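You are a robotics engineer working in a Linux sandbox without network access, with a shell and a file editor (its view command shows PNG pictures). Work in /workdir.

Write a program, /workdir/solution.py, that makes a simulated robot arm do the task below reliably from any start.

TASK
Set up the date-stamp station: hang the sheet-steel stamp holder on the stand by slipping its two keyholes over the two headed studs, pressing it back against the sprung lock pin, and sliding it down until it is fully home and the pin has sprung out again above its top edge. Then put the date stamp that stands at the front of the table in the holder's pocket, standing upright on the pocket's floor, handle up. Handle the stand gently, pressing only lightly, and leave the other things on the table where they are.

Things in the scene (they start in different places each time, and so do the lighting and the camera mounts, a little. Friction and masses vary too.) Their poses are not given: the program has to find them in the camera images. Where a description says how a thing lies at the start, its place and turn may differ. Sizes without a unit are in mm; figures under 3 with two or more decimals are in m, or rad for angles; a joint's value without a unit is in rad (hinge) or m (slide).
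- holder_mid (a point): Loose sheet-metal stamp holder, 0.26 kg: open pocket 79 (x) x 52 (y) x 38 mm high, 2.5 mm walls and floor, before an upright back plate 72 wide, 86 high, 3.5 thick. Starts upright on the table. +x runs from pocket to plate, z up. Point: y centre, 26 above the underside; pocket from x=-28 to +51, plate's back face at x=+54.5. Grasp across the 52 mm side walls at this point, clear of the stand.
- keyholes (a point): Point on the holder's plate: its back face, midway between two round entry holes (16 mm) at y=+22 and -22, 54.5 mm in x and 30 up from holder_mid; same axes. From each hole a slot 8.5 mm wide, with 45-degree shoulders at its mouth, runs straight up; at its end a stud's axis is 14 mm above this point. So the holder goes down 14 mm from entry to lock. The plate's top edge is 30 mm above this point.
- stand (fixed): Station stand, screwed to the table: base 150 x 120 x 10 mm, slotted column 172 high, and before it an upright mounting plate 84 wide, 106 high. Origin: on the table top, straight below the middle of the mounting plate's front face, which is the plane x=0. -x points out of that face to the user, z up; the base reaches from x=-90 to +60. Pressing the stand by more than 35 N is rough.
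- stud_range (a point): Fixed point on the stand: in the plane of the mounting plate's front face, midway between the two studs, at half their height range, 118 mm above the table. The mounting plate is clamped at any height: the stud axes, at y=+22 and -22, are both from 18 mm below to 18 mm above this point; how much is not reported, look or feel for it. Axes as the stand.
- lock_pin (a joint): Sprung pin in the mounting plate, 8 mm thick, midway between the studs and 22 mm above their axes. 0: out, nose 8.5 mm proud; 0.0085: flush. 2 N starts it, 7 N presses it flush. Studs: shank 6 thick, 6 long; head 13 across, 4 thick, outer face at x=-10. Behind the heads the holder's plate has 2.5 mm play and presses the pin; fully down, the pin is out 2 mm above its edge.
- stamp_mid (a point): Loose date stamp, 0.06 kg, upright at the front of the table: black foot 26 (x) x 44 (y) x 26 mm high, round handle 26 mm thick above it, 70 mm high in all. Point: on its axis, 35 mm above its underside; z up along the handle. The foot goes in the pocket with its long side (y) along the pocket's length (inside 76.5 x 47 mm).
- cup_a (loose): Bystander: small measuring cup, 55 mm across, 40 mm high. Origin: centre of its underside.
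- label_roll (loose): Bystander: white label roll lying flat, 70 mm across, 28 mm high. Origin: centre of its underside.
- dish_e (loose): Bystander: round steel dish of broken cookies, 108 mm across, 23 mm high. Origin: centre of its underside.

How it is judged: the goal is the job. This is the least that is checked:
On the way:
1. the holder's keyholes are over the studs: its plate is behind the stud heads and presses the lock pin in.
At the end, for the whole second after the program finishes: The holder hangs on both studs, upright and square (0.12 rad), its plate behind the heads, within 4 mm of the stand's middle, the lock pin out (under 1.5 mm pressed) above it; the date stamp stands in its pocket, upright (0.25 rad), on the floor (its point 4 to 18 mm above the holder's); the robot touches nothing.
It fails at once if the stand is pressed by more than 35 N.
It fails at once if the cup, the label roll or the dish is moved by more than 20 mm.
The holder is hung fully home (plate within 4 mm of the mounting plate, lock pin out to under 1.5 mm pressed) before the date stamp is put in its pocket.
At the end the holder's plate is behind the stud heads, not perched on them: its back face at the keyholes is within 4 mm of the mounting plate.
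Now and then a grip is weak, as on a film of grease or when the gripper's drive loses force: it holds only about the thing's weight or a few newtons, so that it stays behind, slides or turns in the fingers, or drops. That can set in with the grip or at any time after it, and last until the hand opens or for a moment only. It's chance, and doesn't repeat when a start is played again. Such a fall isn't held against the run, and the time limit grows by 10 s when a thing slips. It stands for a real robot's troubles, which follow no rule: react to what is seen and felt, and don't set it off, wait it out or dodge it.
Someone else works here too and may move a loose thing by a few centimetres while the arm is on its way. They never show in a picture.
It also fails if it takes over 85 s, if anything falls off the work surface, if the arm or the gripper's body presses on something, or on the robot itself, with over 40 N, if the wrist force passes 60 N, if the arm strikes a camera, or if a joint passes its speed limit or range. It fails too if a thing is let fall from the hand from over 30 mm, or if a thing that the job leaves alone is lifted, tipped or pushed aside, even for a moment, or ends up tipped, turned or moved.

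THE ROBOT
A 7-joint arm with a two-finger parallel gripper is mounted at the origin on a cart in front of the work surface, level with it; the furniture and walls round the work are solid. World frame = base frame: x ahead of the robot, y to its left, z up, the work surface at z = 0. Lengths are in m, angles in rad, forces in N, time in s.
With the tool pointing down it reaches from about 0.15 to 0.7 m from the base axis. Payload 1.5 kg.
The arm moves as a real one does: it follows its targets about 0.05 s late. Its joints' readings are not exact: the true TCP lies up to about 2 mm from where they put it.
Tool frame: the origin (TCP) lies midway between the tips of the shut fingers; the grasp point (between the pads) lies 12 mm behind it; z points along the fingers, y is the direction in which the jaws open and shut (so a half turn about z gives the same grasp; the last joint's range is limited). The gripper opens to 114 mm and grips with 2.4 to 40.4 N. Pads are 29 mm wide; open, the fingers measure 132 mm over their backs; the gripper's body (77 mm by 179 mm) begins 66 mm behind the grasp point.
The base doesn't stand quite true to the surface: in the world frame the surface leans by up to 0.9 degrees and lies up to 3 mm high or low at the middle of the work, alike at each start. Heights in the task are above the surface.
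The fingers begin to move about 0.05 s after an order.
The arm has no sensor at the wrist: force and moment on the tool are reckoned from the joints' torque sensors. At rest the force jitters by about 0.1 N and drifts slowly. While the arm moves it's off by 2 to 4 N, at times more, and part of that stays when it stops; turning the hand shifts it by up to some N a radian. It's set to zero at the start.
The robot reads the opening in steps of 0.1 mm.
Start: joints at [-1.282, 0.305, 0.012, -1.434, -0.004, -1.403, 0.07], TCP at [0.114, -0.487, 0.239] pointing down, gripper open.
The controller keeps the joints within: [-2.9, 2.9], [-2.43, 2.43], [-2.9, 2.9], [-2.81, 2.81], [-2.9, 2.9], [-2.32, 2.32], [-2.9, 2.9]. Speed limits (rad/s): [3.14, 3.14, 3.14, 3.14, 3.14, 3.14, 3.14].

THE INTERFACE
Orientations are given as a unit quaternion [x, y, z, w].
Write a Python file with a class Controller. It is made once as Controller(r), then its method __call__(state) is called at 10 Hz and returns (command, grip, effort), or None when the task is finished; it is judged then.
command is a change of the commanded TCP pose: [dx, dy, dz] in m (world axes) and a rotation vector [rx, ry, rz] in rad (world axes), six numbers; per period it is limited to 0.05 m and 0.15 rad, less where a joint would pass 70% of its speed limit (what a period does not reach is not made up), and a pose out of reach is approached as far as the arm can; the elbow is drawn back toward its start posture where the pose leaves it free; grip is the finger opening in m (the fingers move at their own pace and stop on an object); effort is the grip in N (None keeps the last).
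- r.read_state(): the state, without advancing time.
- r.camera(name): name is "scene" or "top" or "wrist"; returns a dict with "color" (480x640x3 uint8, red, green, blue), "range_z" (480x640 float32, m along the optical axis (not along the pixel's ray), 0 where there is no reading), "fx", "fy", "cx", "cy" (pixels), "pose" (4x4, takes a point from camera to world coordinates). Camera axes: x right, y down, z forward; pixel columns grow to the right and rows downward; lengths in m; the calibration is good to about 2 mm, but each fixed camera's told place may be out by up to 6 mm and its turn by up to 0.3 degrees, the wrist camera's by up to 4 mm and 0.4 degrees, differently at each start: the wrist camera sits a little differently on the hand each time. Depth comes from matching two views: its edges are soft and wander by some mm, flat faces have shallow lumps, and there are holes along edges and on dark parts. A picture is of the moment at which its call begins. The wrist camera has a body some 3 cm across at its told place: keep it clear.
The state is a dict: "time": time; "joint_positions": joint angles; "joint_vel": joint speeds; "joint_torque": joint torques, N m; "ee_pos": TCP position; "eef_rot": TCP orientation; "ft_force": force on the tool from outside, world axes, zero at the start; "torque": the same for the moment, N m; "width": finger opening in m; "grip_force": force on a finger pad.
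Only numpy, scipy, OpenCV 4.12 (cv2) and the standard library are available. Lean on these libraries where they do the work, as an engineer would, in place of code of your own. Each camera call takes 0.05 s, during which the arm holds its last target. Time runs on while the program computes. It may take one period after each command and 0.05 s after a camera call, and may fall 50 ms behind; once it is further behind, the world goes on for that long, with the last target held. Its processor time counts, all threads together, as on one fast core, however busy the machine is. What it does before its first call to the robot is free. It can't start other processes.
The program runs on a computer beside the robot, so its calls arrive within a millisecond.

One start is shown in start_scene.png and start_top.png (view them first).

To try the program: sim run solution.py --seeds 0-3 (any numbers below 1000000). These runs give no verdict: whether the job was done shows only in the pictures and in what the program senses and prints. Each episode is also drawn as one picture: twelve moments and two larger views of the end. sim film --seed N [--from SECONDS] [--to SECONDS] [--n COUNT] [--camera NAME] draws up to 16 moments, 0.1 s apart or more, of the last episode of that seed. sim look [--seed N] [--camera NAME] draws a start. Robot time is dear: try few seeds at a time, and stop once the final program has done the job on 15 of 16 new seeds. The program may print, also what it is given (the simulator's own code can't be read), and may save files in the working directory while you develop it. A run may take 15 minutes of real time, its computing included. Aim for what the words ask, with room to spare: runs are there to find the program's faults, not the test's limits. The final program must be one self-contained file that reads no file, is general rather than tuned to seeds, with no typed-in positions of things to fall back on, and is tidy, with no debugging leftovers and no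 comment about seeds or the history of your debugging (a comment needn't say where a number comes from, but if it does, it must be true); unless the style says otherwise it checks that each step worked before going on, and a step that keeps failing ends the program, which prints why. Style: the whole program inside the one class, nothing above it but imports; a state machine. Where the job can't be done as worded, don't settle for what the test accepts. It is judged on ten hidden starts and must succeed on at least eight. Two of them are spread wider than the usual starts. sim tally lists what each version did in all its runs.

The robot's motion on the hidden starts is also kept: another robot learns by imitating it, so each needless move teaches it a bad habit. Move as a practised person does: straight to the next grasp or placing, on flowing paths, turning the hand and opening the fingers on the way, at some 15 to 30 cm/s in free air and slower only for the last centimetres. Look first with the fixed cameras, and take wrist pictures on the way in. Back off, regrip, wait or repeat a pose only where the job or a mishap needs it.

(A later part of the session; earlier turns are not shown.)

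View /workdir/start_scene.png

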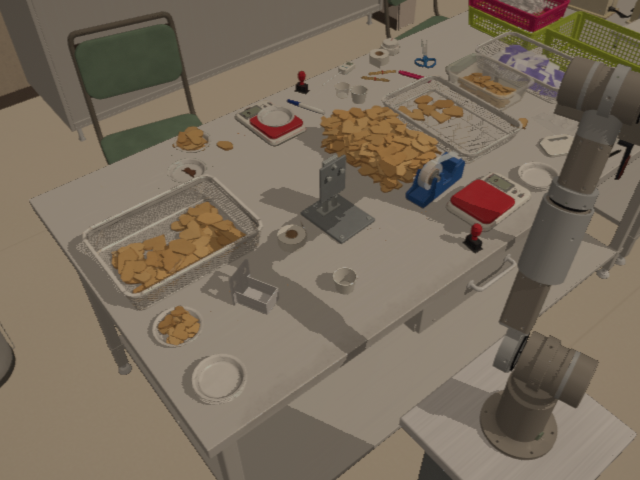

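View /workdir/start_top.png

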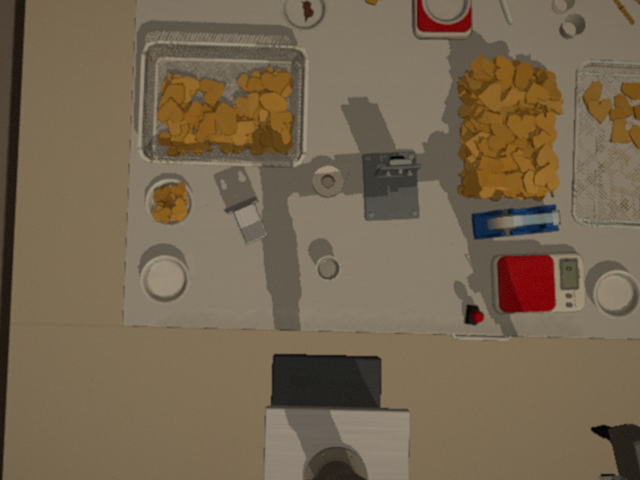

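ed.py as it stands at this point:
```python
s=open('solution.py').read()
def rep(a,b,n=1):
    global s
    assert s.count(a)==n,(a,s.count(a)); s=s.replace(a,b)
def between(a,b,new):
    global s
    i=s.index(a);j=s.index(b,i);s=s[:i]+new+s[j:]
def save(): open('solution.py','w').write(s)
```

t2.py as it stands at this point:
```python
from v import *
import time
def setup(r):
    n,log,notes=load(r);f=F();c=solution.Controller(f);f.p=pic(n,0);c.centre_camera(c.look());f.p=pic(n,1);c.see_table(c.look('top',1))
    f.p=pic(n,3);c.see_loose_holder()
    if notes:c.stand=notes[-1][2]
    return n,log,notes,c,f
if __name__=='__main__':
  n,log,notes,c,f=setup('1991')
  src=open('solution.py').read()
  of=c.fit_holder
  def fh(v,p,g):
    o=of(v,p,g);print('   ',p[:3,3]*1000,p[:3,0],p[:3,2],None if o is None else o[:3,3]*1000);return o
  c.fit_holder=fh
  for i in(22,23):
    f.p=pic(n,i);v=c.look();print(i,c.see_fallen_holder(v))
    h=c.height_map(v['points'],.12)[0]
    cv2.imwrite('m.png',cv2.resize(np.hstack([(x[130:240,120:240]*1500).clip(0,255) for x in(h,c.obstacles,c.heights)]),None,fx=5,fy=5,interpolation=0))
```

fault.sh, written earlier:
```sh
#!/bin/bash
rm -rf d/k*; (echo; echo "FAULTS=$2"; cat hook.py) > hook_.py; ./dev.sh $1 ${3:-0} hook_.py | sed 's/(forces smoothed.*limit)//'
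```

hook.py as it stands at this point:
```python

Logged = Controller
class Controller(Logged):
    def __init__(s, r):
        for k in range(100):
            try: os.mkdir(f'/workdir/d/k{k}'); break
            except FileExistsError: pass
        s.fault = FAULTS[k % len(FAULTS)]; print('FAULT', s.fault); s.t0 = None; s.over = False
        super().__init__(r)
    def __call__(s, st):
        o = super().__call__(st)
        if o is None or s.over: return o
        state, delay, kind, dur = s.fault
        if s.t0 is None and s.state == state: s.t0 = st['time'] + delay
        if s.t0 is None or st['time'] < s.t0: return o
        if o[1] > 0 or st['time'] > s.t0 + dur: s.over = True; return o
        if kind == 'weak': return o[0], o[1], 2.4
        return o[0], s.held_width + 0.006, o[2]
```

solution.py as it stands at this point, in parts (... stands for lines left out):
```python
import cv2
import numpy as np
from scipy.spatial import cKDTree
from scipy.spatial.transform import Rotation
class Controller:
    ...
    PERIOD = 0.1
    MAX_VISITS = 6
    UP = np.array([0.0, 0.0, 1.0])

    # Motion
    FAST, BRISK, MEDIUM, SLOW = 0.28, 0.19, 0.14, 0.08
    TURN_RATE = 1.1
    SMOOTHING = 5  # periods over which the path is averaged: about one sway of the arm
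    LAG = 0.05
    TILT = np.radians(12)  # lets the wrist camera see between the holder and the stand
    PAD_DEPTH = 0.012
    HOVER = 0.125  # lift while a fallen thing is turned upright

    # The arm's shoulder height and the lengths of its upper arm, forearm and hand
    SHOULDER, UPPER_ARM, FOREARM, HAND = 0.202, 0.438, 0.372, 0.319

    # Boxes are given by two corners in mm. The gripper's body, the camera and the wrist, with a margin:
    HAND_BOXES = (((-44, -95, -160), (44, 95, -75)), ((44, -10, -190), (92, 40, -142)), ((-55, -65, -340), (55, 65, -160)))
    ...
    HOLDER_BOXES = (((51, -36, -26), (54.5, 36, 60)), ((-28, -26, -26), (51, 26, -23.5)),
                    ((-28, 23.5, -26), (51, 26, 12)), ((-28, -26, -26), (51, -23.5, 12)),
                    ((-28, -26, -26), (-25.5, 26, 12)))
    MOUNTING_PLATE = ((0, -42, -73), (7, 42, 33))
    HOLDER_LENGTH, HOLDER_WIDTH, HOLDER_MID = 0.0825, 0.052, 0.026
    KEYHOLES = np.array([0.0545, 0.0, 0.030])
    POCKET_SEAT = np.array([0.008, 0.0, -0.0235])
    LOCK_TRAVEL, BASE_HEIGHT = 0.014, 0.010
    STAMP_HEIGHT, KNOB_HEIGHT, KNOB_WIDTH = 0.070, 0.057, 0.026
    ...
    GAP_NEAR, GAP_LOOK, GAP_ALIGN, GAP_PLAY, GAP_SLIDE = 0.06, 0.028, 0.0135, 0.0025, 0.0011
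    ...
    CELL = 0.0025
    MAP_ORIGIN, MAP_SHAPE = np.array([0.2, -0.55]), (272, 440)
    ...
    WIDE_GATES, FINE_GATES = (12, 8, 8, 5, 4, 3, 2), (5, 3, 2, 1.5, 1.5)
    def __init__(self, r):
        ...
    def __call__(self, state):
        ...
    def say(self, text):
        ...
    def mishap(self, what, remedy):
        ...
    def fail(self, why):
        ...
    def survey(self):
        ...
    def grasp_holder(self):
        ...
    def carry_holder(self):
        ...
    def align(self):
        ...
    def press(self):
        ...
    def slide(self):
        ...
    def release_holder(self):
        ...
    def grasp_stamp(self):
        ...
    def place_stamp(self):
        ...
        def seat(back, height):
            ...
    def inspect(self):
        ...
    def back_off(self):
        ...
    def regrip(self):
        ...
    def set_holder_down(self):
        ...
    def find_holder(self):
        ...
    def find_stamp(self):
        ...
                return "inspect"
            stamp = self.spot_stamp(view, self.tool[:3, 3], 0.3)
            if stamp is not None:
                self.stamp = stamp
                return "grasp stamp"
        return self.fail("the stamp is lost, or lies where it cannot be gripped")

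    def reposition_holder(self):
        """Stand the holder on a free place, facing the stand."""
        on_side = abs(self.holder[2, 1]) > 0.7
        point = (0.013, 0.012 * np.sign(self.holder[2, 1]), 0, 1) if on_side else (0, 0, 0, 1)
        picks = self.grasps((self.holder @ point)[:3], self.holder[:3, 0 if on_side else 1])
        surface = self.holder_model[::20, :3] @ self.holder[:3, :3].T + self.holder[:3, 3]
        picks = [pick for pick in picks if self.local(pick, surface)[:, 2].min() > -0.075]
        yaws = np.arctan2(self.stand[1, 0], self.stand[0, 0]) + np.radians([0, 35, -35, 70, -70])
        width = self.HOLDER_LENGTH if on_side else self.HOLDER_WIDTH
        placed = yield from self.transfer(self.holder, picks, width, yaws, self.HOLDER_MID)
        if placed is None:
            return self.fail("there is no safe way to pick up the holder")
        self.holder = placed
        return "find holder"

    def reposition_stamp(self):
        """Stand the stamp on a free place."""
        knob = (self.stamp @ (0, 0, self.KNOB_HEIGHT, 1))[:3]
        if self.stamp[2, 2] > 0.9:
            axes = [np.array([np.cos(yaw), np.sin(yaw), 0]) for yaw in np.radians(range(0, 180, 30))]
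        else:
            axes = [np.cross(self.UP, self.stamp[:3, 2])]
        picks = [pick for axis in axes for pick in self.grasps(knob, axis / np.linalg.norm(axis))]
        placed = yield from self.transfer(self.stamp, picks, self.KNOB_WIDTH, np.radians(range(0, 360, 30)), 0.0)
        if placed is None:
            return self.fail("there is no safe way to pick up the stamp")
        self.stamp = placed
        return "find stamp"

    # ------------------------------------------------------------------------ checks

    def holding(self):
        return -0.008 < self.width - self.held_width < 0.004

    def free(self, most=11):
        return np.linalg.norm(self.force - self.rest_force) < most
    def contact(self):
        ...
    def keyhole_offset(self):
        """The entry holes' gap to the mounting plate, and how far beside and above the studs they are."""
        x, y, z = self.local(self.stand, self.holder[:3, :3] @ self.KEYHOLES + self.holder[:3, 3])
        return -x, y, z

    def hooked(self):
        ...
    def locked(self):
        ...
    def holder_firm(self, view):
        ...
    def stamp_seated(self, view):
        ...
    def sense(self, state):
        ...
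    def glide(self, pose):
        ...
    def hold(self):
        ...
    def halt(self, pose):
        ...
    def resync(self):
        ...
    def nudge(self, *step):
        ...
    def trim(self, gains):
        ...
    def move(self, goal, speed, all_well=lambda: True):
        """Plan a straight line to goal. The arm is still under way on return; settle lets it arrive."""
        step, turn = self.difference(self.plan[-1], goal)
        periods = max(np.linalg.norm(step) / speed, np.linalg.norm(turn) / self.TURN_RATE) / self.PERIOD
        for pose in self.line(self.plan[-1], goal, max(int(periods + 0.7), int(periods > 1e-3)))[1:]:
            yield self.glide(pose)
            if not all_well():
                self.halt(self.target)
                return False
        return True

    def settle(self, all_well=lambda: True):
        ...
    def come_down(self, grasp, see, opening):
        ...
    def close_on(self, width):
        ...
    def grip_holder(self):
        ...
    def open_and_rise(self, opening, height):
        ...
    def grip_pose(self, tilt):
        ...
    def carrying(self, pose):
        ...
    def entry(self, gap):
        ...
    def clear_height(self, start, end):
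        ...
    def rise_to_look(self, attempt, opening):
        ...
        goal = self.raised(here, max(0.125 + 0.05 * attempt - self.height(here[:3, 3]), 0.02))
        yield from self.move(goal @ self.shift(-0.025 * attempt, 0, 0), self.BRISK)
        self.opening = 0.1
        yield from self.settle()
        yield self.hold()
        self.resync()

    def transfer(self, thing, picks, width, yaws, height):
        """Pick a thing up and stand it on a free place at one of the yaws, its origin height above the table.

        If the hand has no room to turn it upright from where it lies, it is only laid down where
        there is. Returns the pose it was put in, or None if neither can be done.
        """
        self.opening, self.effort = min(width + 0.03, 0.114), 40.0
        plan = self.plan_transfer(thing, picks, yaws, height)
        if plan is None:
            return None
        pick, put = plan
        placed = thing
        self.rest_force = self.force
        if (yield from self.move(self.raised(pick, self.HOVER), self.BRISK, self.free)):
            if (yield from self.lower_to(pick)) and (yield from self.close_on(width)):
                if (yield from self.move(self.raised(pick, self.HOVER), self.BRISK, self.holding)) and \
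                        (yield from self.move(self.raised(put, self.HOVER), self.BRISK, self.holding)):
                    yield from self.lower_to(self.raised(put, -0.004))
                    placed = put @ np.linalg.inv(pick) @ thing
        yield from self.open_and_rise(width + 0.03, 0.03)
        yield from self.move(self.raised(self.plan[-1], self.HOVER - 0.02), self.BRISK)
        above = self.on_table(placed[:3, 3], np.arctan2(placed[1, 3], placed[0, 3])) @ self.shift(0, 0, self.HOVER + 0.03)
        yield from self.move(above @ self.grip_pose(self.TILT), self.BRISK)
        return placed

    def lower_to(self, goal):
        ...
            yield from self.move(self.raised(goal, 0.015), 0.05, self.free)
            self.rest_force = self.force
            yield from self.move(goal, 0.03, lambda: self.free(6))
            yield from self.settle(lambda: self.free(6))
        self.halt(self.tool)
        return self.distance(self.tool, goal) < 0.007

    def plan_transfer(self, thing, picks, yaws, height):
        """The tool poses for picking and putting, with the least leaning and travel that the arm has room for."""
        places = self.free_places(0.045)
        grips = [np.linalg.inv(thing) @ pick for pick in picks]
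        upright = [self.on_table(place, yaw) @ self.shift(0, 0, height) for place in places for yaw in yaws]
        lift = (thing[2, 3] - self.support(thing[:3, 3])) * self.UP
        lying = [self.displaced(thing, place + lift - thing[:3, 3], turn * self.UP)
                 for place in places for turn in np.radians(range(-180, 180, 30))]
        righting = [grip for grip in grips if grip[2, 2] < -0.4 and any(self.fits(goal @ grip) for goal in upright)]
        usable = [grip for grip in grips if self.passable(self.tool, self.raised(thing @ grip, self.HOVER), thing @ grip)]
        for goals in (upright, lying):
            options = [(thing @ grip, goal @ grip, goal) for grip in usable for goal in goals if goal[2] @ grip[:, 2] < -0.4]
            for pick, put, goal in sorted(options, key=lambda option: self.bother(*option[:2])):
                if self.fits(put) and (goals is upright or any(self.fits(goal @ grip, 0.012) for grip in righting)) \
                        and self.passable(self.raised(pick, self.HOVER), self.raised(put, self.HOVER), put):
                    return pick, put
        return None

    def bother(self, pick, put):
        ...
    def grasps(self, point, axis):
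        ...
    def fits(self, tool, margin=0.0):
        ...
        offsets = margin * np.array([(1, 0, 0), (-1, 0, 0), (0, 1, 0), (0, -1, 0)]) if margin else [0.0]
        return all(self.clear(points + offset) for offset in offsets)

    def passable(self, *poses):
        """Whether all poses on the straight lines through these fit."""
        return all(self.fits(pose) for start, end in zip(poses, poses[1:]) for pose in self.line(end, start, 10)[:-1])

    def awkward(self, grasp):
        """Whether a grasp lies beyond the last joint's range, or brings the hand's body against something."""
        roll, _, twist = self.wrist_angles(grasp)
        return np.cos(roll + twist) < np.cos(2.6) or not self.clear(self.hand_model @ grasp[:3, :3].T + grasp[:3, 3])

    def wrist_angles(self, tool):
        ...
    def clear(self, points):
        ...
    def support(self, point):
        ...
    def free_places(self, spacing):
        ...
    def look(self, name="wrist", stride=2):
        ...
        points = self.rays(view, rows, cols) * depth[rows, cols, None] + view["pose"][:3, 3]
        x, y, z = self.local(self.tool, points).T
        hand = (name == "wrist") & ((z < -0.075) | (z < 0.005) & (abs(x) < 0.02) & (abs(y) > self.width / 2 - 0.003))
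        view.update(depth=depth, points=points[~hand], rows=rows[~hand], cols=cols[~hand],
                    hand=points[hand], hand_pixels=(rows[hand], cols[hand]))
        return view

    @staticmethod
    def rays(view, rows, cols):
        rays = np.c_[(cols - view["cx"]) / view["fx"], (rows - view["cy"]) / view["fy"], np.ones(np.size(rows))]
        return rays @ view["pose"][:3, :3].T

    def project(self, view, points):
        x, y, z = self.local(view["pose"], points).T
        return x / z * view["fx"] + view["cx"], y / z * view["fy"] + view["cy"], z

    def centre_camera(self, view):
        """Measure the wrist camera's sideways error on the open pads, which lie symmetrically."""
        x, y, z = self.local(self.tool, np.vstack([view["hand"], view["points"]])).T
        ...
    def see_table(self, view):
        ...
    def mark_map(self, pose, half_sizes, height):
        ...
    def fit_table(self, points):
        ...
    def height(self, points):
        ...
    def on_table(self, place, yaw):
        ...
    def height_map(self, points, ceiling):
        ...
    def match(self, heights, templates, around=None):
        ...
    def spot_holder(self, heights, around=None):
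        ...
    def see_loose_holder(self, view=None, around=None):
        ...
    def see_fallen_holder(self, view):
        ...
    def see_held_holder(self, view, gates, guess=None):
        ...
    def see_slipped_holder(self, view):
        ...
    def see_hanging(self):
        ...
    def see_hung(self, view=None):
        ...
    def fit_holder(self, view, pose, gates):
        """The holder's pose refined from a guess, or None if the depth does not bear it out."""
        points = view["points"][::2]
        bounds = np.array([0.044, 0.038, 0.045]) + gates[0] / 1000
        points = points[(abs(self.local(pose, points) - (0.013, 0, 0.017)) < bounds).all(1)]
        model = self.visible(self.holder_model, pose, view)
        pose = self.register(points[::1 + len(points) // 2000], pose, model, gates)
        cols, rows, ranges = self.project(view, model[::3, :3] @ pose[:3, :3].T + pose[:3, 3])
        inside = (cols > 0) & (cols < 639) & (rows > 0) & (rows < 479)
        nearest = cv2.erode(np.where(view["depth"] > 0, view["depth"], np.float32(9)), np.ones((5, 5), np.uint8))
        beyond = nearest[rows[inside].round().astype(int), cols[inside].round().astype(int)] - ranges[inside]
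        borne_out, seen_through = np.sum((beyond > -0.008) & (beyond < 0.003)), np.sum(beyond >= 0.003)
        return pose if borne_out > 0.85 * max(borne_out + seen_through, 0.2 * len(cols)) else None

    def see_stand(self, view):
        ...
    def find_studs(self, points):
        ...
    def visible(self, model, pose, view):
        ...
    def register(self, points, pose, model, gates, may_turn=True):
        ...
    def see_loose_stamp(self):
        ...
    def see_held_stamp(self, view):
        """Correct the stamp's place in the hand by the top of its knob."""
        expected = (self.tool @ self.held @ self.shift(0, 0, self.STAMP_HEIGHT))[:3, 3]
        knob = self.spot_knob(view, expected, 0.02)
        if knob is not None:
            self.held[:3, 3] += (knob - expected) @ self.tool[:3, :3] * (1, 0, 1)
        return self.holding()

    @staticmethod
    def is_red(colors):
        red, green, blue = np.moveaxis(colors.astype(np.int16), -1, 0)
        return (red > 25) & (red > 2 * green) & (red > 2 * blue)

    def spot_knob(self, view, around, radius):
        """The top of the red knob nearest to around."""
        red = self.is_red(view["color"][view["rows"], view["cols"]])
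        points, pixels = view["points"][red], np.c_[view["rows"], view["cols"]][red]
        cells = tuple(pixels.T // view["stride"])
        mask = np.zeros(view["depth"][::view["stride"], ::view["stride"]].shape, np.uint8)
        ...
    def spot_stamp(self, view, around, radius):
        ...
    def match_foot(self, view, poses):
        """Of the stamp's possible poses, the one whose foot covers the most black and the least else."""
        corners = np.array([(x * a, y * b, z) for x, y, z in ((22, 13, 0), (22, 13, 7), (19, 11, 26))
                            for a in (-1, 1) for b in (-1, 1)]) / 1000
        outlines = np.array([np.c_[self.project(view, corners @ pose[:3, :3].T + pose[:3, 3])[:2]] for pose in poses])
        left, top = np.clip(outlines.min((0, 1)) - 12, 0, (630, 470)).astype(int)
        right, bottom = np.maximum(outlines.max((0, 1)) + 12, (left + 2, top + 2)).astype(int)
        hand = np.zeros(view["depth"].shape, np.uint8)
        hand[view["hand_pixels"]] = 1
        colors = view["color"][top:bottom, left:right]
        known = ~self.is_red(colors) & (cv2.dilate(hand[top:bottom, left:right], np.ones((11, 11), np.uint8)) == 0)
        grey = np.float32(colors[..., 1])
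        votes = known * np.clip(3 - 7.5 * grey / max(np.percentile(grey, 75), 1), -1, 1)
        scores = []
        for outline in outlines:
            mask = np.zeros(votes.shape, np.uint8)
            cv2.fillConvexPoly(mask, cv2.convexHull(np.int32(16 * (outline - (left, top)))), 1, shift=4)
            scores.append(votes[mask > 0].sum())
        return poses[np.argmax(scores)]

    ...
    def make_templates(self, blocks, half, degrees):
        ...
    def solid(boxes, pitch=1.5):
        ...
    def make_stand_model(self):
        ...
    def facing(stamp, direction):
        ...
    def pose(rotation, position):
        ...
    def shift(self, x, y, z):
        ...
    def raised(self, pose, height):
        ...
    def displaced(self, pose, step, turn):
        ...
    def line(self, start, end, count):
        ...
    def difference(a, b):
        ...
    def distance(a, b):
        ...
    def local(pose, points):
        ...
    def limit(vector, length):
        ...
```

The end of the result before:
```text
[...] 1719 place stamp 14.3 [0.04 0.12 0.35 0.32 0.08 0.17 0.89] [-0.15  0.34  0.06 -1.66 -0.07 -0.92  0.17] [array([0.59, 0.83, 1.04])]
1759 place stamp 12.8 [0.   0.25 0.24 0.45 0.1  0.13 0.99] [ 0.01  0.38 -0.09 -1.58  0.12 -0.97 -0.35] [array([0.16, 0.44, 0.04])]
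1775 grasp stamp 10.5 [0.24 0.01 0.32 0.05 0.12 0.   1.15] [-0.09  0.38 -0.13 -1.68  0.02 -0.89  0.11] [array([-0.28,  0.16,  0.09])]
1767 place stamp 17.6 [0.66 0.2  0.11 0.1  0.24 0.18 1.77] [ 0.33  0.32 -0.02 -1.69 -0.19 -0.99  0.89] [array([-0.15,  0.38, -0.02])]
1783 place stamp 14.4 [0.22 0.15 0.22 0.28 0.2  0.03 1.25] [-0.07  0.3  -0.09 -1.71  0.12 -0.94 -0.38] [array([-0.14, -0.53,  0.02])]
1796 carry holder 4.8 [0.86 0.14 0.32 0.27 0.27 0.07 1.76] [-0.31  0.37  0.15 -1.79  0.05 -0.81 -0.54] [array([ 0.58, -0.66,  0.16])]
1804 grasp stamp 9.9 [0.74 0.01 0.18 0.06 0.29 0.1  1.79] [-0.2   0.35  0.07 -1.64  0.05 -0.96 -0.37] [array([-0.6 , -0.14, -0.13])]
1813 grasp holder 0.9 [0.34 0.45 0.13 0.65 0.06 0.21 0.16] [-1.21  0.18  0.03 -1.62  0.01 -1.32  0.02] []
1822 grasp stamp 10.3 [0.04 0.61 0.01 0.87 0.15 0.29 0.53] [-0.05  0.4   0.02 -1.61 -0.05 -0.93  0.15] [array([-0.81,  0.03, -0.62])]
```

```bash
cd /workdir; python3 - <<'E'
from ed import *
rep('''        periods = max(np.linalg.norm(step) / speed, np.linalg.norm(turn) / self.TURN_RATE) / self.PERIOD
''','''        swing = np.arctan2(goal[1, 3], goal[0, 3]) - np.arctan2(self.plan[-1][1, 3], self.plan[-1][0, 3])
        at_wrist = np.linalg.norm(turn - swing * self.UP)
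        periods = max(np.linalg.norm(step) / speed, max(np.linalg.norm(turn), 0.8 * at_wrist) / self.TURN_RATE) / self.PERIOD
''')
save()
s=open('hook.py').read()
s=s.replace("        o = super().__call__(st)\n","""        if s.fault[2] == 'roll' and s.state == 'carry holder' and not s.over and st['ee_pos'][2] > .07:
            s.k = getattr(s, 'k', -1) + 1; k = s.k; ax = s.holder[:3, 0] * .12
            if k < 10: return np.r_[0, 0, .002, ax], 0, 40
            if k < 14: return np.r_[0, 0, -.004, 0, 0, 0], 0, 40
            if k < 20: return np.r_[0, 0, .01 * (k > 17), 0, 0, 0], .07, 40
            if k < 30: return np.r_[0, 0, -.0024, -ax], .07 * (k < 24), 40
            s.over = True
        o = super().__call__(st)
        if s.fault[2] == 'roll': return o
""")
open('hook.py','w').write(s)
E
rm -rf d/r_*; ./fault.sh 17,7,19,11 "[('place stamp',.8,'drop',.3)]"; ./fault.sh 12,16 "[('carry holder',0,'roll',0)]";  ./fault.sh 15,9 "[('carry holder',.7,'weak',99)]"
```

```text
seed 17: ran (15.02 s, 0.27 s of it while the program computed)
  peaks : {'wrist_N': 8.47, 'joint_speed': 0.56}
  printed:
    FAULT ('place stamp', 0.8, 'drop', 0.3)
    [  9.5 s] the holder hangs, locked
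    [ 12.8 s] the stamp slipped out: find stamp
    [ 13.5 s] the stamp lies badly for placing: reposition stamp
    [ 13.5 s] stopped: there is no safe way to pick up the stamp
    grasp holder@0.0, carry holder@4.4, align@5.6, press@7.5, slide@8.2, release holder@9.1, grasp stamp@9.7, place stamp@11.8, find stamp@12.8, failed@13.5
    /workdir/d/r_19028_2473
seed 7: ran (32.82 s, 0.22 s of it while the program computed)
  peaks : {'wrist_N': 9.52, 'joint_speed': 0.57}
  printed:
    FAULT ('place stamp', 0.8, 'drop', 0.3)
    [  8.4 s] the holder hangs, locked
    [ 12.8 s] the stamp slipped out: find stamp
    [ 13.5 s] the stamp lies badly for placing: reposition stamp
    [ 31.5 s] done: the stamp stands in the locked holder
    grasp holder@0.0, carry holder@3.6, align@4.9, press@6.4, slide@7.1, release holder@8.0, grasp stamp@8.6, place stamp@11.7, find stamp@12.8, reposition stamp@13.5, find stamp@25.0, grasp stamp@25.7, place stamp@27.7, inspect@31.1, done@31.5
    /workdir/d/r_19087_2475
seed 19: ran (32.72 s, 0.17 s of it while the program computed)
  peaks : {'wrist_N': 9.17, 'joint_speed': 0.63}
  printed:
    FAULT ('place stamp', 0.8, 'drop', 0.3)
    [  9.5 s] the holder hangs, locked
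    [ 12.7 s] the stamp slipped out: find stamp
    [ 13.4 s] the stamp lies badly for placing: reposition stamp
    [ 31.4 s] done: the stamp stands in the locked holder
    grasp holder@0.0, carry holder@4.3, align@5.6, press@7.6, slide@8.3, release holder@9.0, grasp stamp@9.6, place stamp@11.6, find stamp@12.7, reposition stamp@13.4, find stamp@23.9, grasp stamp@24.6, place stamp@27.4, inspect@31.0, done@31.4
    /workdir/d/r_19105_2477
seed 11: ran (15.05 s, 0.15 s of it while the program computed)
  peaks : {'wrist_N': 8.59, 'joint_speed': 0.48}
  printed:
    FAULT ('place stamp', 0.8, 'drop', 0.3)
    [  9.7 s] the holder hangs, locked
    [ 13.0 s] the stamp slipped out: find stamp
    [ 13.7 s] the stamp lies badly for placing: reposition stamp
    [ 13.7 s] stopped: there is no safe way to pick up the stamp
    grasp holder@0.0, carry holder@4.3, align@5.8, press@7.6, slide@8.3, release holder@9.2, grasp stamp@9.8, place stamp@11.9, find stamp@13.0, failed@13.7
    /workdir/d/r_19066_2478
seed 7 drawn, picture: /workdir/pics/film_45_7.png
seed 11 drawn, picture: /workdir/pics/film_45_11.png
seed 17 drawn, picture: /workdir/pics/film_45_17.png
seed 19 drawn, picture: /workdir/pics/film_45_19.png
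4 run
seed 12: ran (22.67 s, 0.07 s of it while the program computed)
  peaks : {'wrist_N': 9.38, 'joint_speed': 0.76}
  printed:
    FAULT ('carry holder', 0, 'roll', 0)
    [  7.4 s] the holder slips: set holder down
    [ 14.6 s] the holder hangs, locked
    [ 21.3 s] done: the stamp stands in the locked holder
    grasp holder@0.0, carry holder@3.7, find holder@7.4, grasp holder@8.4, carry holder@10.2, align@10.9, press@12.5, slide@13.2, release holder@14.1, grasp stamp@14.7, place stamp@17.4, inspect@20.9, done@21.3
    /workdir/d/r_19214_2554
seed 16: ran (44.8 s, 0.75 s of it while the program computed)
  peaks : {'wrist_N': 10.7, 'joint_speed': 0.76}; upsets: ['stamp_holder was moved 20 mm at 1.5 s']
  printed:
    FAULT ('carry holder', 0, 'roll', 0)
    [  7.2 s] the holder slips: set holder down
    [  8.1 s] the holder lies badly for hanging: reposition holder
    [ 16.0 s] the holder lies badly for hanging: reposition holder
    [ 36.1 s] the holder hangs, locked
    [ 43.5 s] done: the stamp stands in the locked holder
    grasp holder@0.0, carry holder@3.5, find holder@7.2, reposition holder@8.1, find holder@15.3, reposition holder@16.0, find holder@26.2, grasp holder@26.9, carry holder@29.6, align@31.1, press@34.0, slide@34.8, release holder@35.6, grasp stamp@36.2, place stamp@39.3, inspect@43.0, done@43.5
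    /workdir/d/r_19272_2555
seed 12 drawn, picture: /workdir/pics/film_47_12.png
seed 16 drawn, picture: /workdir/pics/film_47_16.png
2 run
seed 15: ran (34.27 s, 0.32 s of it while the program computed)
  peaks : {'wrist_N': 8.74, 'joint_speed': 0.71}
  printed:
    FAULT ('carry holder', 0.7, 'weak', 99)
    [  5.4 s] the holder slips: set holder down
    [  6.9 s] the holder lies badly for hanging: reposition holder
    [ 26.3 s] the holder hangs, locked
    [ 32.9 s] done: the stamp stands in the locked holder
    grasp holder@0.0, carry holder@4.3, set holder down@5.4, find holder@6.0, reposition holder@6.9, find holder@17.3, grasp holder@18.0, carry holder@20.8, align@22.5, press@24.1, slide@24.8, release holder@25.8, grasp stamp@26.4, place stamp@29.1, inspect@32.5, done@32.9
    /workdir/d/r_19474_2600
seed 9: ran (33.18 s, 0.33 s of it while the program computed)
  peaks : {'wrist_N': 10.36, 'joint_speed': 0.78}; upsets: ['stamp_holder was moved 22 mm at 2.9 s']
  printed:
    FAULT ('carry holder', 0.7, 'weak', 99)
    [  5.7 s] the holder slips: set holder down
    [  7.1 s] the holder lies badly for hanging: reposition holder
    [ 25.0 s] the holder hangs, locked
    [ 31.8 s] done: the stamp stands in the locked holder
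    grasp holder@0.0, carry holder@4.6, set holder down@5.7, find holder@6.0, reposition holder@7.1, find holder@16.6, grasp holder@17.3, carry holder@19.5, align@21.1, press@22.9, slide@23.6, release holder@24.5, grasp stamp@25.1, place stamp@27.8, inspect@31.4, done@31.8
    /workdir/d/r_19466_2602
seed 9 drawn, picture: /workdir/pics/film_49_9.png
seed 15 drawn, picture: /workdir/pics/film_49_15.png
2 run
```

```bash
cd /workdir; cat > t4.py <<'E'
from t2 import *
ims=[]
for r in('2473','2478'):
    n,log,notes,c,f=setup(r);c.holder=notes[-1][1]
    c.mark_map(c.stand @ c.shift(0.008, 0, 0), (0.014, 0.043), 0.172);c.mark_map(c.holder @ c.shift(0.013, 0, 0), (0.042, 0.027), c.height(c.holder[:3, 3]) + 0.012);c.mark_map(c.stamp_home,(.035,.035),0)
    i=[i for i in range(len(glob.glob(n+'/*'))-1) if pic(n,i)[0]=='find stamp'][0]
    f.p=pic(n,i);v=c.look();c.stamp=c.spot_stamp(v,c.tool[:3,3],.3);c.opening=.056
    knob=(c.stamp@(0,0,.057,1))[:3];ax=np.cross(c.UP,c.stamp[:3,2]);print(knob,c.stamp[:3,2],c.stand[:3,3])
    for g in c.grasps(knob,ax/np.linalg.norm(ax)): print(g[:3,2],c.wrist_angles(g),c.clear(c.hand_model@g[:3,:3].T+g[:3,3]),c.fits(g),c.passable(c.tool,c.raised(g,.125)))
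    im=cv2.applyColorMap((c.obstacles*1400).clip(0,255).astype(np.uint8),cv2.COLORMAP_TURBO)
    for p in c.free_places(.045):cv2.circle(im,tuple(((p[:2]-c.MAP_ORIGIN)/c.CELL)[::-1].astype(int).tolist()),1,(255,255,255))
    cv2.circle(im,tuple(((knob[:2]-c.MAP_ORIGIN)/c.CELL)[::-1].astype(int).tolist()),4,(0,0,255),-1)
    ims.append(np.hstack([bgr(v),cv2.resize(im[::-1,::-1],(776,480))]))
n,log,notes=load('2555');idx=[i for i in range(len(glob.glob(n+'/*'))-1) if pic(n,i)[0]=='find holder'];ims.append(cv2.resize(np.hstack([bgr(pic(n,i)[3]) for i in idx]),(1416,354)))
cv2.imwrite('m.png',np.vstack(ims))
E
OMP_NUM_THREADS=1 python3 t4.py
```

View /workdir/m.png

```text
[ 0.65 -0.17  0.02] [ 0.89 -0.45 -0.11] [ 0.66 -0.05  0.13]
[ 0.  0. -1.] [ 0.    1.12 -2.92] False False False
[ 0.  0. -1.] [0.   1.12 0.22] False False True
[-0.23  0.12 -0.97] [ 0.05  1.58 -2.95] False False False
[-0.23  0.12 -0.97] [0.05 1.58 0.19] False False True
[ 0.23 -0.12 -0.97] [-0.1   0.7  -2.83] False False False
[ 0.23 -0.12 -0.97] [-0.1   0.7   0.31] False False True
[-0.45  0.23 -0.87] (0.0, 3.141592653589793, 0.0) False False False
[-0.45  0.23 -0.87] (0.0, 3.141592653589793, 0.0) False False False
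[ 0.45 -0.23 -0.87] [-0.49  0.3  -2.43] False False False
[ 0.45 -0.23 -0.87] [-0.49  0.3   0.71] False False True
[-0.63  0.32 -0.71] (0.0, 3.141592653589793, 0.0) False False False
[-0.63  0.32 -0.71] (0.0, 3.141592653589793, 0.0) False False False
[ 0.63 -0.32 -0.71] [-2.26  0.29 -0.62] False False False
[ 0.63 -0.32 -0.71] [-2.26  0.29  2.52] False False False
[-0.73  0.37 -0.57] (0.0, 3.141592653589793, 0.0) False False False
[-0.73  0.37 -0.57] (0.0, 3.141592653589793, 0.0) False False False
[ 0.73 -0.37 -0.57] [-2.61  0.58 -0.25] False False True
[ 0.73 -0.37 -0.57] [-2.61  0.58  2.89] False False False
[ 0.37 -0.1   0.02] [-0.99 -0.05 -0.1 ] [ 0.66 -0.1   0.12]
[ 0.  0. -1.] [-0.    0.68 -0.3 ] True False True
[ 0.  0. -1.] [0.   0.68 2.84] True False False
[ 0.26  0.01 -0.97] [ 0.29  0.35 -0.64] True False True
[ 0.26  0.01 -0.97] [0.29 0.35 2.5 ] True False False
[-0.26 -0.01 -0.97] [-0.08  1.   -0.2 ] True False True
[-0.26 -0.01 -0.97] [-0.08  1.    2.94] True False False
[ 0.5   0.03 -0.87] [ 1.84  0.25 -2.28] True False True
[ 0.5   0.03 -0.87] [1.84 0.25 0.86] True False False
[-0.5  -0.03 -0.87] [-0.11  1.31 -0.16] True False True
[-0.5  -0.03 -0.87] [-0.11  1.31  2.98] True False False
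[ 0.71  0.04 -0.71] [ 2.43  0.72 -3.07] True False True
[ 0.71  0.04 -0.71] [2.43 0.72 0.07] True False False
[-0.71 -0.04 -0.71] [-0.14  1.59 -0.14] False False True
[-0.71 -0.04 -0.71] [-0.14  1.59  3.  ] True False False
[ 0.82  0.04 -0.57] [2.45 1.14 2.95] True False True
[ 0.82  0.04 -0.57] [ 2.45  1.14 -0.19] True False False
[-0.82 -0.04 -0.57] [-0.15  1.76 -0.14] False False True
[-0.82 -0.04 -0.57] [-0.15  1.76  3.01] False False False
```

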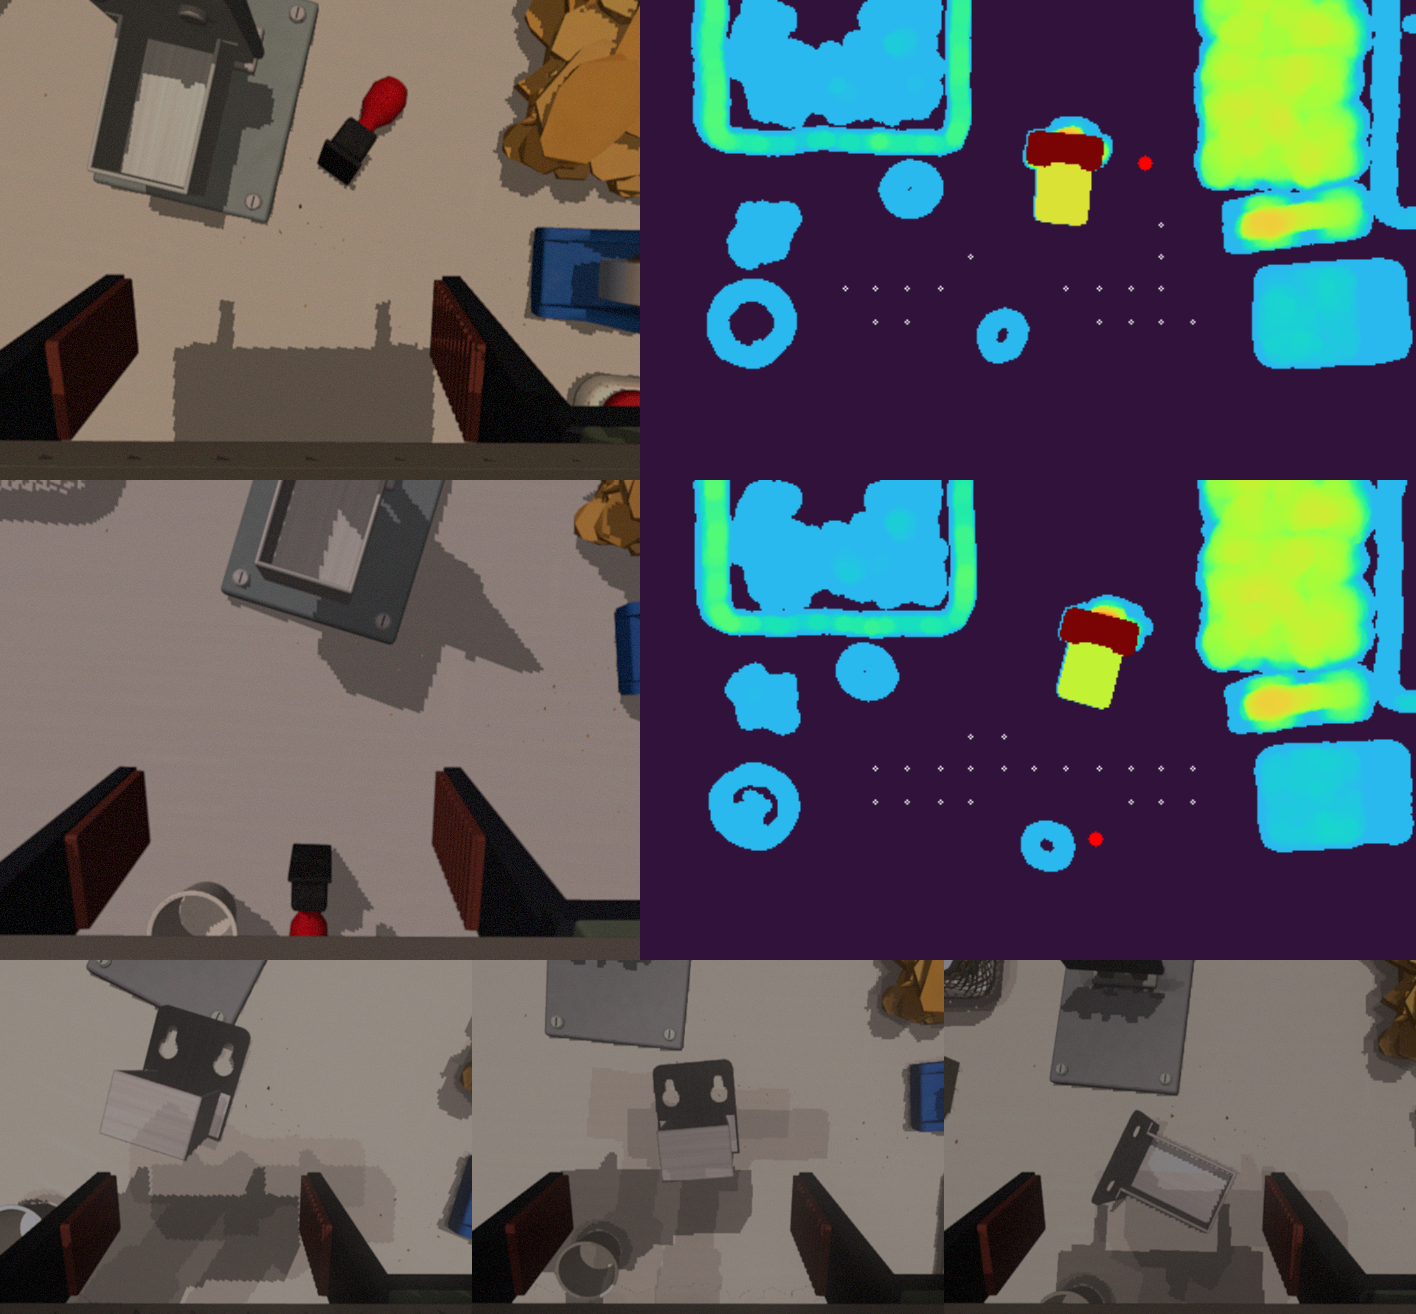

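```bash
cd /workdir; python3 - <<'E'
from ed import *
between("    def reposition_holder(self):","    # ------------------------------------------------------------------------ checks",'''    def reposition_holder(self):
        """Stand the holder on a free place, facing the stand. On its side, it is gripped lengthwise."""
        if abs(self.holder[2, 1]) > 0.7:
            point = self.holder @ (0.013, 0.012 * np.sign(self.holder[2, 1]), 0, 1)
            grips = self.grips(self.holder, point[:3], self.holder[:3, 0], self.HOLDER_LENGTH)
        else:
            grips = self.grips(self.holder, self.holder[:3, 3], self.holder[:3, 1], self.HOLDER_WIDTH)
        grips = [(grip, width) for grip, width in grips if self.local(grip, self.holder_model[:, :3])[:, 2].min() > -0.075]
        yaws = np.arctan2(self.stand[1, 0], self.stand[0, 0]) + np.radians([0, 35, -35, 70, -70])
        self.holder = yield from self.transfer(self.holder, grips, yaws, self.HOLDER_MID)
        return self.fail("there is no safe way to pick up the holder") if self.holder is None else "find holder"

    def reposition_stamp(self):
        """Stand the stamp on a free place. Lying in a tight spot, it may be gripped lengthwise."""
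        knob, middle = ((self.stamp @ (0, 0, z, 1))[:3] for z in (self.KNOB_HEIGHT, self.STAMP_HEIGHT / 2))
        if self.stamp[2, 2] > 0.9:
            grips = [grip for yaw in np.radians(range(0, 180, 30))
                     for grip in self.grips(self.stamp, knob, (np.cos(yaw), np.sin(yaw), 0), self.KNOB_WIDTH)]
        else:
            grips = (self.grips(self.stamp, knob, np.cross(self.UP, self.stamp[:3, 2]), self.KNOB_WIDTH)
                     + self.grips(self.stamp, middle, self.stamp[:3, 2] * (1, 1, 0), self.STAMP_HEIGHT))
        self.stamp = yield from self.transfer(self.stamp, grips, np.radians(range(0, 360, 30)), 0.0)
        return self.fail("there is no safe way to pick up the stamp") if self.stamp is None else "find stamp"

''')
rep("def transfer(self, thing, picks, width, yaws, height):","def transfer(self, thing, grips, yaws, height):")
between("        self.opening, self.effort = min(width + 0.03","        placed = thing",'''        plan = self.plan_transfer(thing, grips, yaws, height)
        if plan is None:
            return None
        pick, put, width = plan
        self.opening, self.effort = width + 2 * self.FINGER_ROOM, 40.0
''')
rep("self.open_and_rise(width + 0.03, 0.03)","self.open_and_rise(width + 2 * self.FINGER_ROOM, 0.03)")
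rep("    PAD_DEPTH = 0.012\n","    PAD_DEPTH, FINGER_ROOM = 0.012, 0.013\n")
between("    def plan_transfer(","    def awkward(",'''    def plan_transfer(self, thing, grips, yaws, height):
        """The tool poses for picking and putting, and the width gripped: the least bother that there is room for."""
        places = self.free_places(0.045)
        upright = [self.on_table(place, yaw) @ self.shift(0, 0, height) for place in places for yaw in yaws]
        lift = (thing[2, 3] - self.support(thing[:3, 3])) * self.UP
        lying = [self.displaced(thing, place + lift - thing[:3, 3], turn * self.UP)
                 for place in places for turn in np.radians(range(-180, 180, 30))]
        righting = [(grip, width) for grip, width in grips if any(self.fits(goal @ grip, width) for goal in upright)]
        usable = [(grip, width) for grip, width in grips
                  if self.passable(width, self.tool, self.raised(thing @ grip, self.HOVER), thing @ grip)]
        for goals in (upright, lying):
            options = [(thing @ grip, goal @ grip, width, goal) for grip, width in usable for goal in goals]
            for pick, put, width, goal in sorted(options, key=lambda option: self.bother(*option[:2])):
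                if not self.fits(put, width):
                    continue
                if goals is lying and not any(self.fits(goal @ grip, across, 0.012) for grip, across in righting):
                    continue
                if self.passable(width, self.raised(pick, self.HOVER), self.raised(put, self.HOVER), put):
                    return pick, put, width
        return None

    def bother(self, pick, put):
        """Grows with the hand's turning, its lean and its travel."""
        turning = 3 - np.trace(put[:3, :3] @ pick[:3, :3].T)
        return 0.3 * turning + 3 * max(pick[2, 2], put[2, 2]) + 4 * self.distance(pick, put)

    def grips(self, thing, point, axis, width):
        """Tool poses, in the thing's frame, that grip point along axis at various leans, clear of the table."""
        axis = axis / np.linalg.norm(axis)
        down = axis * axis[2] - self.UP
        poses = []
        for lean in np.radians([0, 15, -15, 30, -30, 45, -45, 55, -55]):
            z = Rotation.from_rotvec(lean * axis).apply(down / np.linalg.norm(down))
            tips = point + self.PAD_DEPTH * z
            tips[2] = max(tips[2], self.support(point) + 0.004 + 0.0145 * abs(np.sin(lean)))
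            poses += [self.pose(np.c_[np.cross(y, z), y, z], tips) for y in (axis, -axis)]
        return [(np.linalg.inv(thing) @ pose, width) for pose in poses]

    def fits(self, tool, width, margin=0.0):
        """Whether the wrist can take a tool pose, with the hand, open for width, clear of everything."""
        if tool[2, 2] > -0.4:
            return False
        roll, bend, twist = self.wrist_angles(tool)
        if not (abs(roll) < 2.2 and 0.3 < bend < 2.15 and abs(twist) < 2.6):
            return False
        spread = width / 2 + self.FINGER_ROOM + 0.005
        fingers = [(x, y, z) for x in (-0.01, 0.01) for y in (-spread, spread) for z in (-0.003, -0.04)]
        points = self.world(tool, np.vstack([self.hand_model, fingers]))
        offsets = margin * np.array([(1, 0, 0), (-1, 0, 0), (0, 1, 0), (0, -1, 0)]) if margin else [0.0]
        return all(self.clear(points + offset) for offset in offsets)

    def passable(self, width, *poses):
        """Whether all poses on the straight lines through these fit."""
        return all(self.fits(pose, width) for start, end in zip(poses, poses[1:]) for pose in self.line(end, start, 10)[:-1])

''')
rep("self.hand_model @ grasp[:3, :3].T + grasp[:3, 3]","self.world(grasp, self.hand_model)")
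rep("model[::3, :3] @ pose[:3, :3].T + pose[:3, 3]","self.world(pose, model[::3, :3])")
rep("corners @ pose[:3, :3].T + pose[:3, 3]","self.world(pose, corners)")
rep("self.holder[:3, :3] @ self.KEYHOLES + self.holder[:3, 3]","self.world(self.holder, self.KEYHOLES)")
rep("""            point = self.holder @ (0.013, 0.012 * np.sign(self.holder[2, 1]), 0, 1)
            grips = self.grips(self.holder, point[:3],""","""            point = self.world(self.holder, (0.013, 0.012 * np.sign(self.holder[2, 1]), 0))
            grips = self.grips(self.holder, point,""")
rep("((self.stamp @ (0, 0, z, 1))[:3] for z in","(self.world(self.stamp, (0, 0, z)) for z in")
rep("(self.tool @ self.held @ self.shift(0, 0, self.STAMP_HEIGHT))[:3, 3]","self.world(self.tool @ self.held, (0, 0, self.STAMP_HEIGHT))")
rep('''    @staticmethod
    def limit(''','''    @staticmethod
    def world(pose, points):
        return points @ pose[:3, :3].T + pose[:3, 3]

    @staticmethod
    def limit(''')
save()
s=open('hook.py').read().replace("* .12","* .145").replace("np.r_[0, 0, .002, ax]","np.r_[0, 0, .0032, ax]").replace("np.r_[0, 0, -.004, 0, 0, 0]","np.r_[0, 0, -.003, 0, 0, 0]").replace("-.0024","-.004")
open('hook.py','w').write(s)
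E
rm -rf d/r_*; ./fault.sh 17,11 "[('place stamp',.8,'drop',.3)]"; ./fault.sh 12,13 "[('carry holder',0,'roll',0)]"
```

```text
seed 17: ran (46.44 s, 0.84 s of it while the program computed)
  peaks : {'wrist_N': 12.44, 'joint_speed': 0.49}
  printed:
    FAULT ('place stamp', 0.8, 'drop', 0.3)
    [  9.5 s] the holder hangs, locked
    [ 12.9 s] the stamp slipped out: find stamp
    [ 13.6 s] the stamp lies badly for placing: reposition stamp
    [ 19.8 s] the stamp lies badly for placing: reposition stamp
    [ 26.3 s] the stamp lies badly for placing: reposition stamp
    [ 32.5 s] the stamp lies badly for placing: reposition stamp
    [ 38.8 s] the stamp lies badly for placing: reposition stamp
    [ 45.1 s] stopped: 'grasp stamp' keeps failing
    grasp holder@0.0, carry holder@4.3, align@5.5, press@7.5, slide@8.2, release holder@9.1, grasp stamp@9.7, place stamp@11.8, find stamp@12.9, reposition stamp@13.6, find stamp@19.1, reposition stamp@19.8, find stamp@25.6, reposition stamp@26.3, find stamp@31.8, reposition stamp@32.5, find stamp@38.1, reposition stamp@38.8, find stamp@44.4, grasp stamp@45.1
    /workdir/d/r_19707_2683
seed 11: ran (14.97 s, 0.17 s of it while the program computed)
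  peaks : {'wrist_N': 8.66, 'joint_speed': 0.48}
  printed:
    FAULT ('place stamp', 0.8, 'drop', 0.3)
    [  9.7 s] the holder hangs, locked
    [ 12.9 s] the stamp slipped out: find stamp
    [ 13.6 s] the stamp lies badly for placing: reposition stamp
    [ 13.6 s] stopped: there is no safe way to pick up the stamp
    grasp holder@0.0, carry holder@4.3, align@5.8, press@7.6, slide@8.3, release holder@9.2, grasp stamp@9.8, place stamp@11.9, find stamp@12.9, failed@13.6
    /workdir/d/r_19677_2684
seed 11 drawn, picture: /workdir/pics/film_51_11.png
seed 17 drawn, picture: /workdir/pics/film_51_17.png
2 run
seed 12: ran (35.48 s, 0.47 s of it while the program computed)
  peaks : {'wrist_N': 21.57, 'joint_speed': 0.9}
  printed:
    FAULT ('carry holder', 0, 'roll', 0)
    [  7.6 s] the holder slips: set holder down
    [  8.7 s] the holder lies badly for hanging: reposition holder
    [ 27.4 s] the holder hangs, locked
    [ 34.1 s] done: the stamp stands in the locked holder
    grasp holder@0.0, carry holder@3.9, find holder@7.6, reposition holder@8.7, find holder@18.3, grasp holder@19.0, carry holder@21.5, align@23.4, press@25.3, slide@26.0, release holder@26.9, grasp stamp@27.5, place stamp@30.2, inspect@33.7, done@34.1
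    /workdir/d/r_19844_2728
seed 13: ran (36.05 s, 0.3 s of it while the program computed)
  peaks : {'wrist_N': 14.89, 'joint_speed': 1.04}; upsets: ['stamp_holder was moved 32 mm at 1.7 s']
  printed:
    FAULT ('carry holder', 0, 'roll', 0)
    [  7.5 s] the holder slips: set holder down
    [  8.5 s] the holder lies badly for hanging: reposition holder
    [ 27.9 s] the holder hangs, locked
    [ 34.7 s] done: the stamp stands in the locked holder
    grasp holder@0.0, carry holder@3.8, find holder@7.5, reposition holder@8.5, find holder@19.4, grasp holder@20.1, carry holder@22.6, align@24.2, press@25.8, slide@26.5, release holder@27.4, grasp stamp@28.0, place stamp@30.8, inspect@34.3, done@34.7
    /workdir/d/r_19852_2729
seed 12 drawn, picture: /workdir/pics/film_53_12.png
seed 13 drawn, picture: /workdir/pics/film_53_13.png
2 run
```

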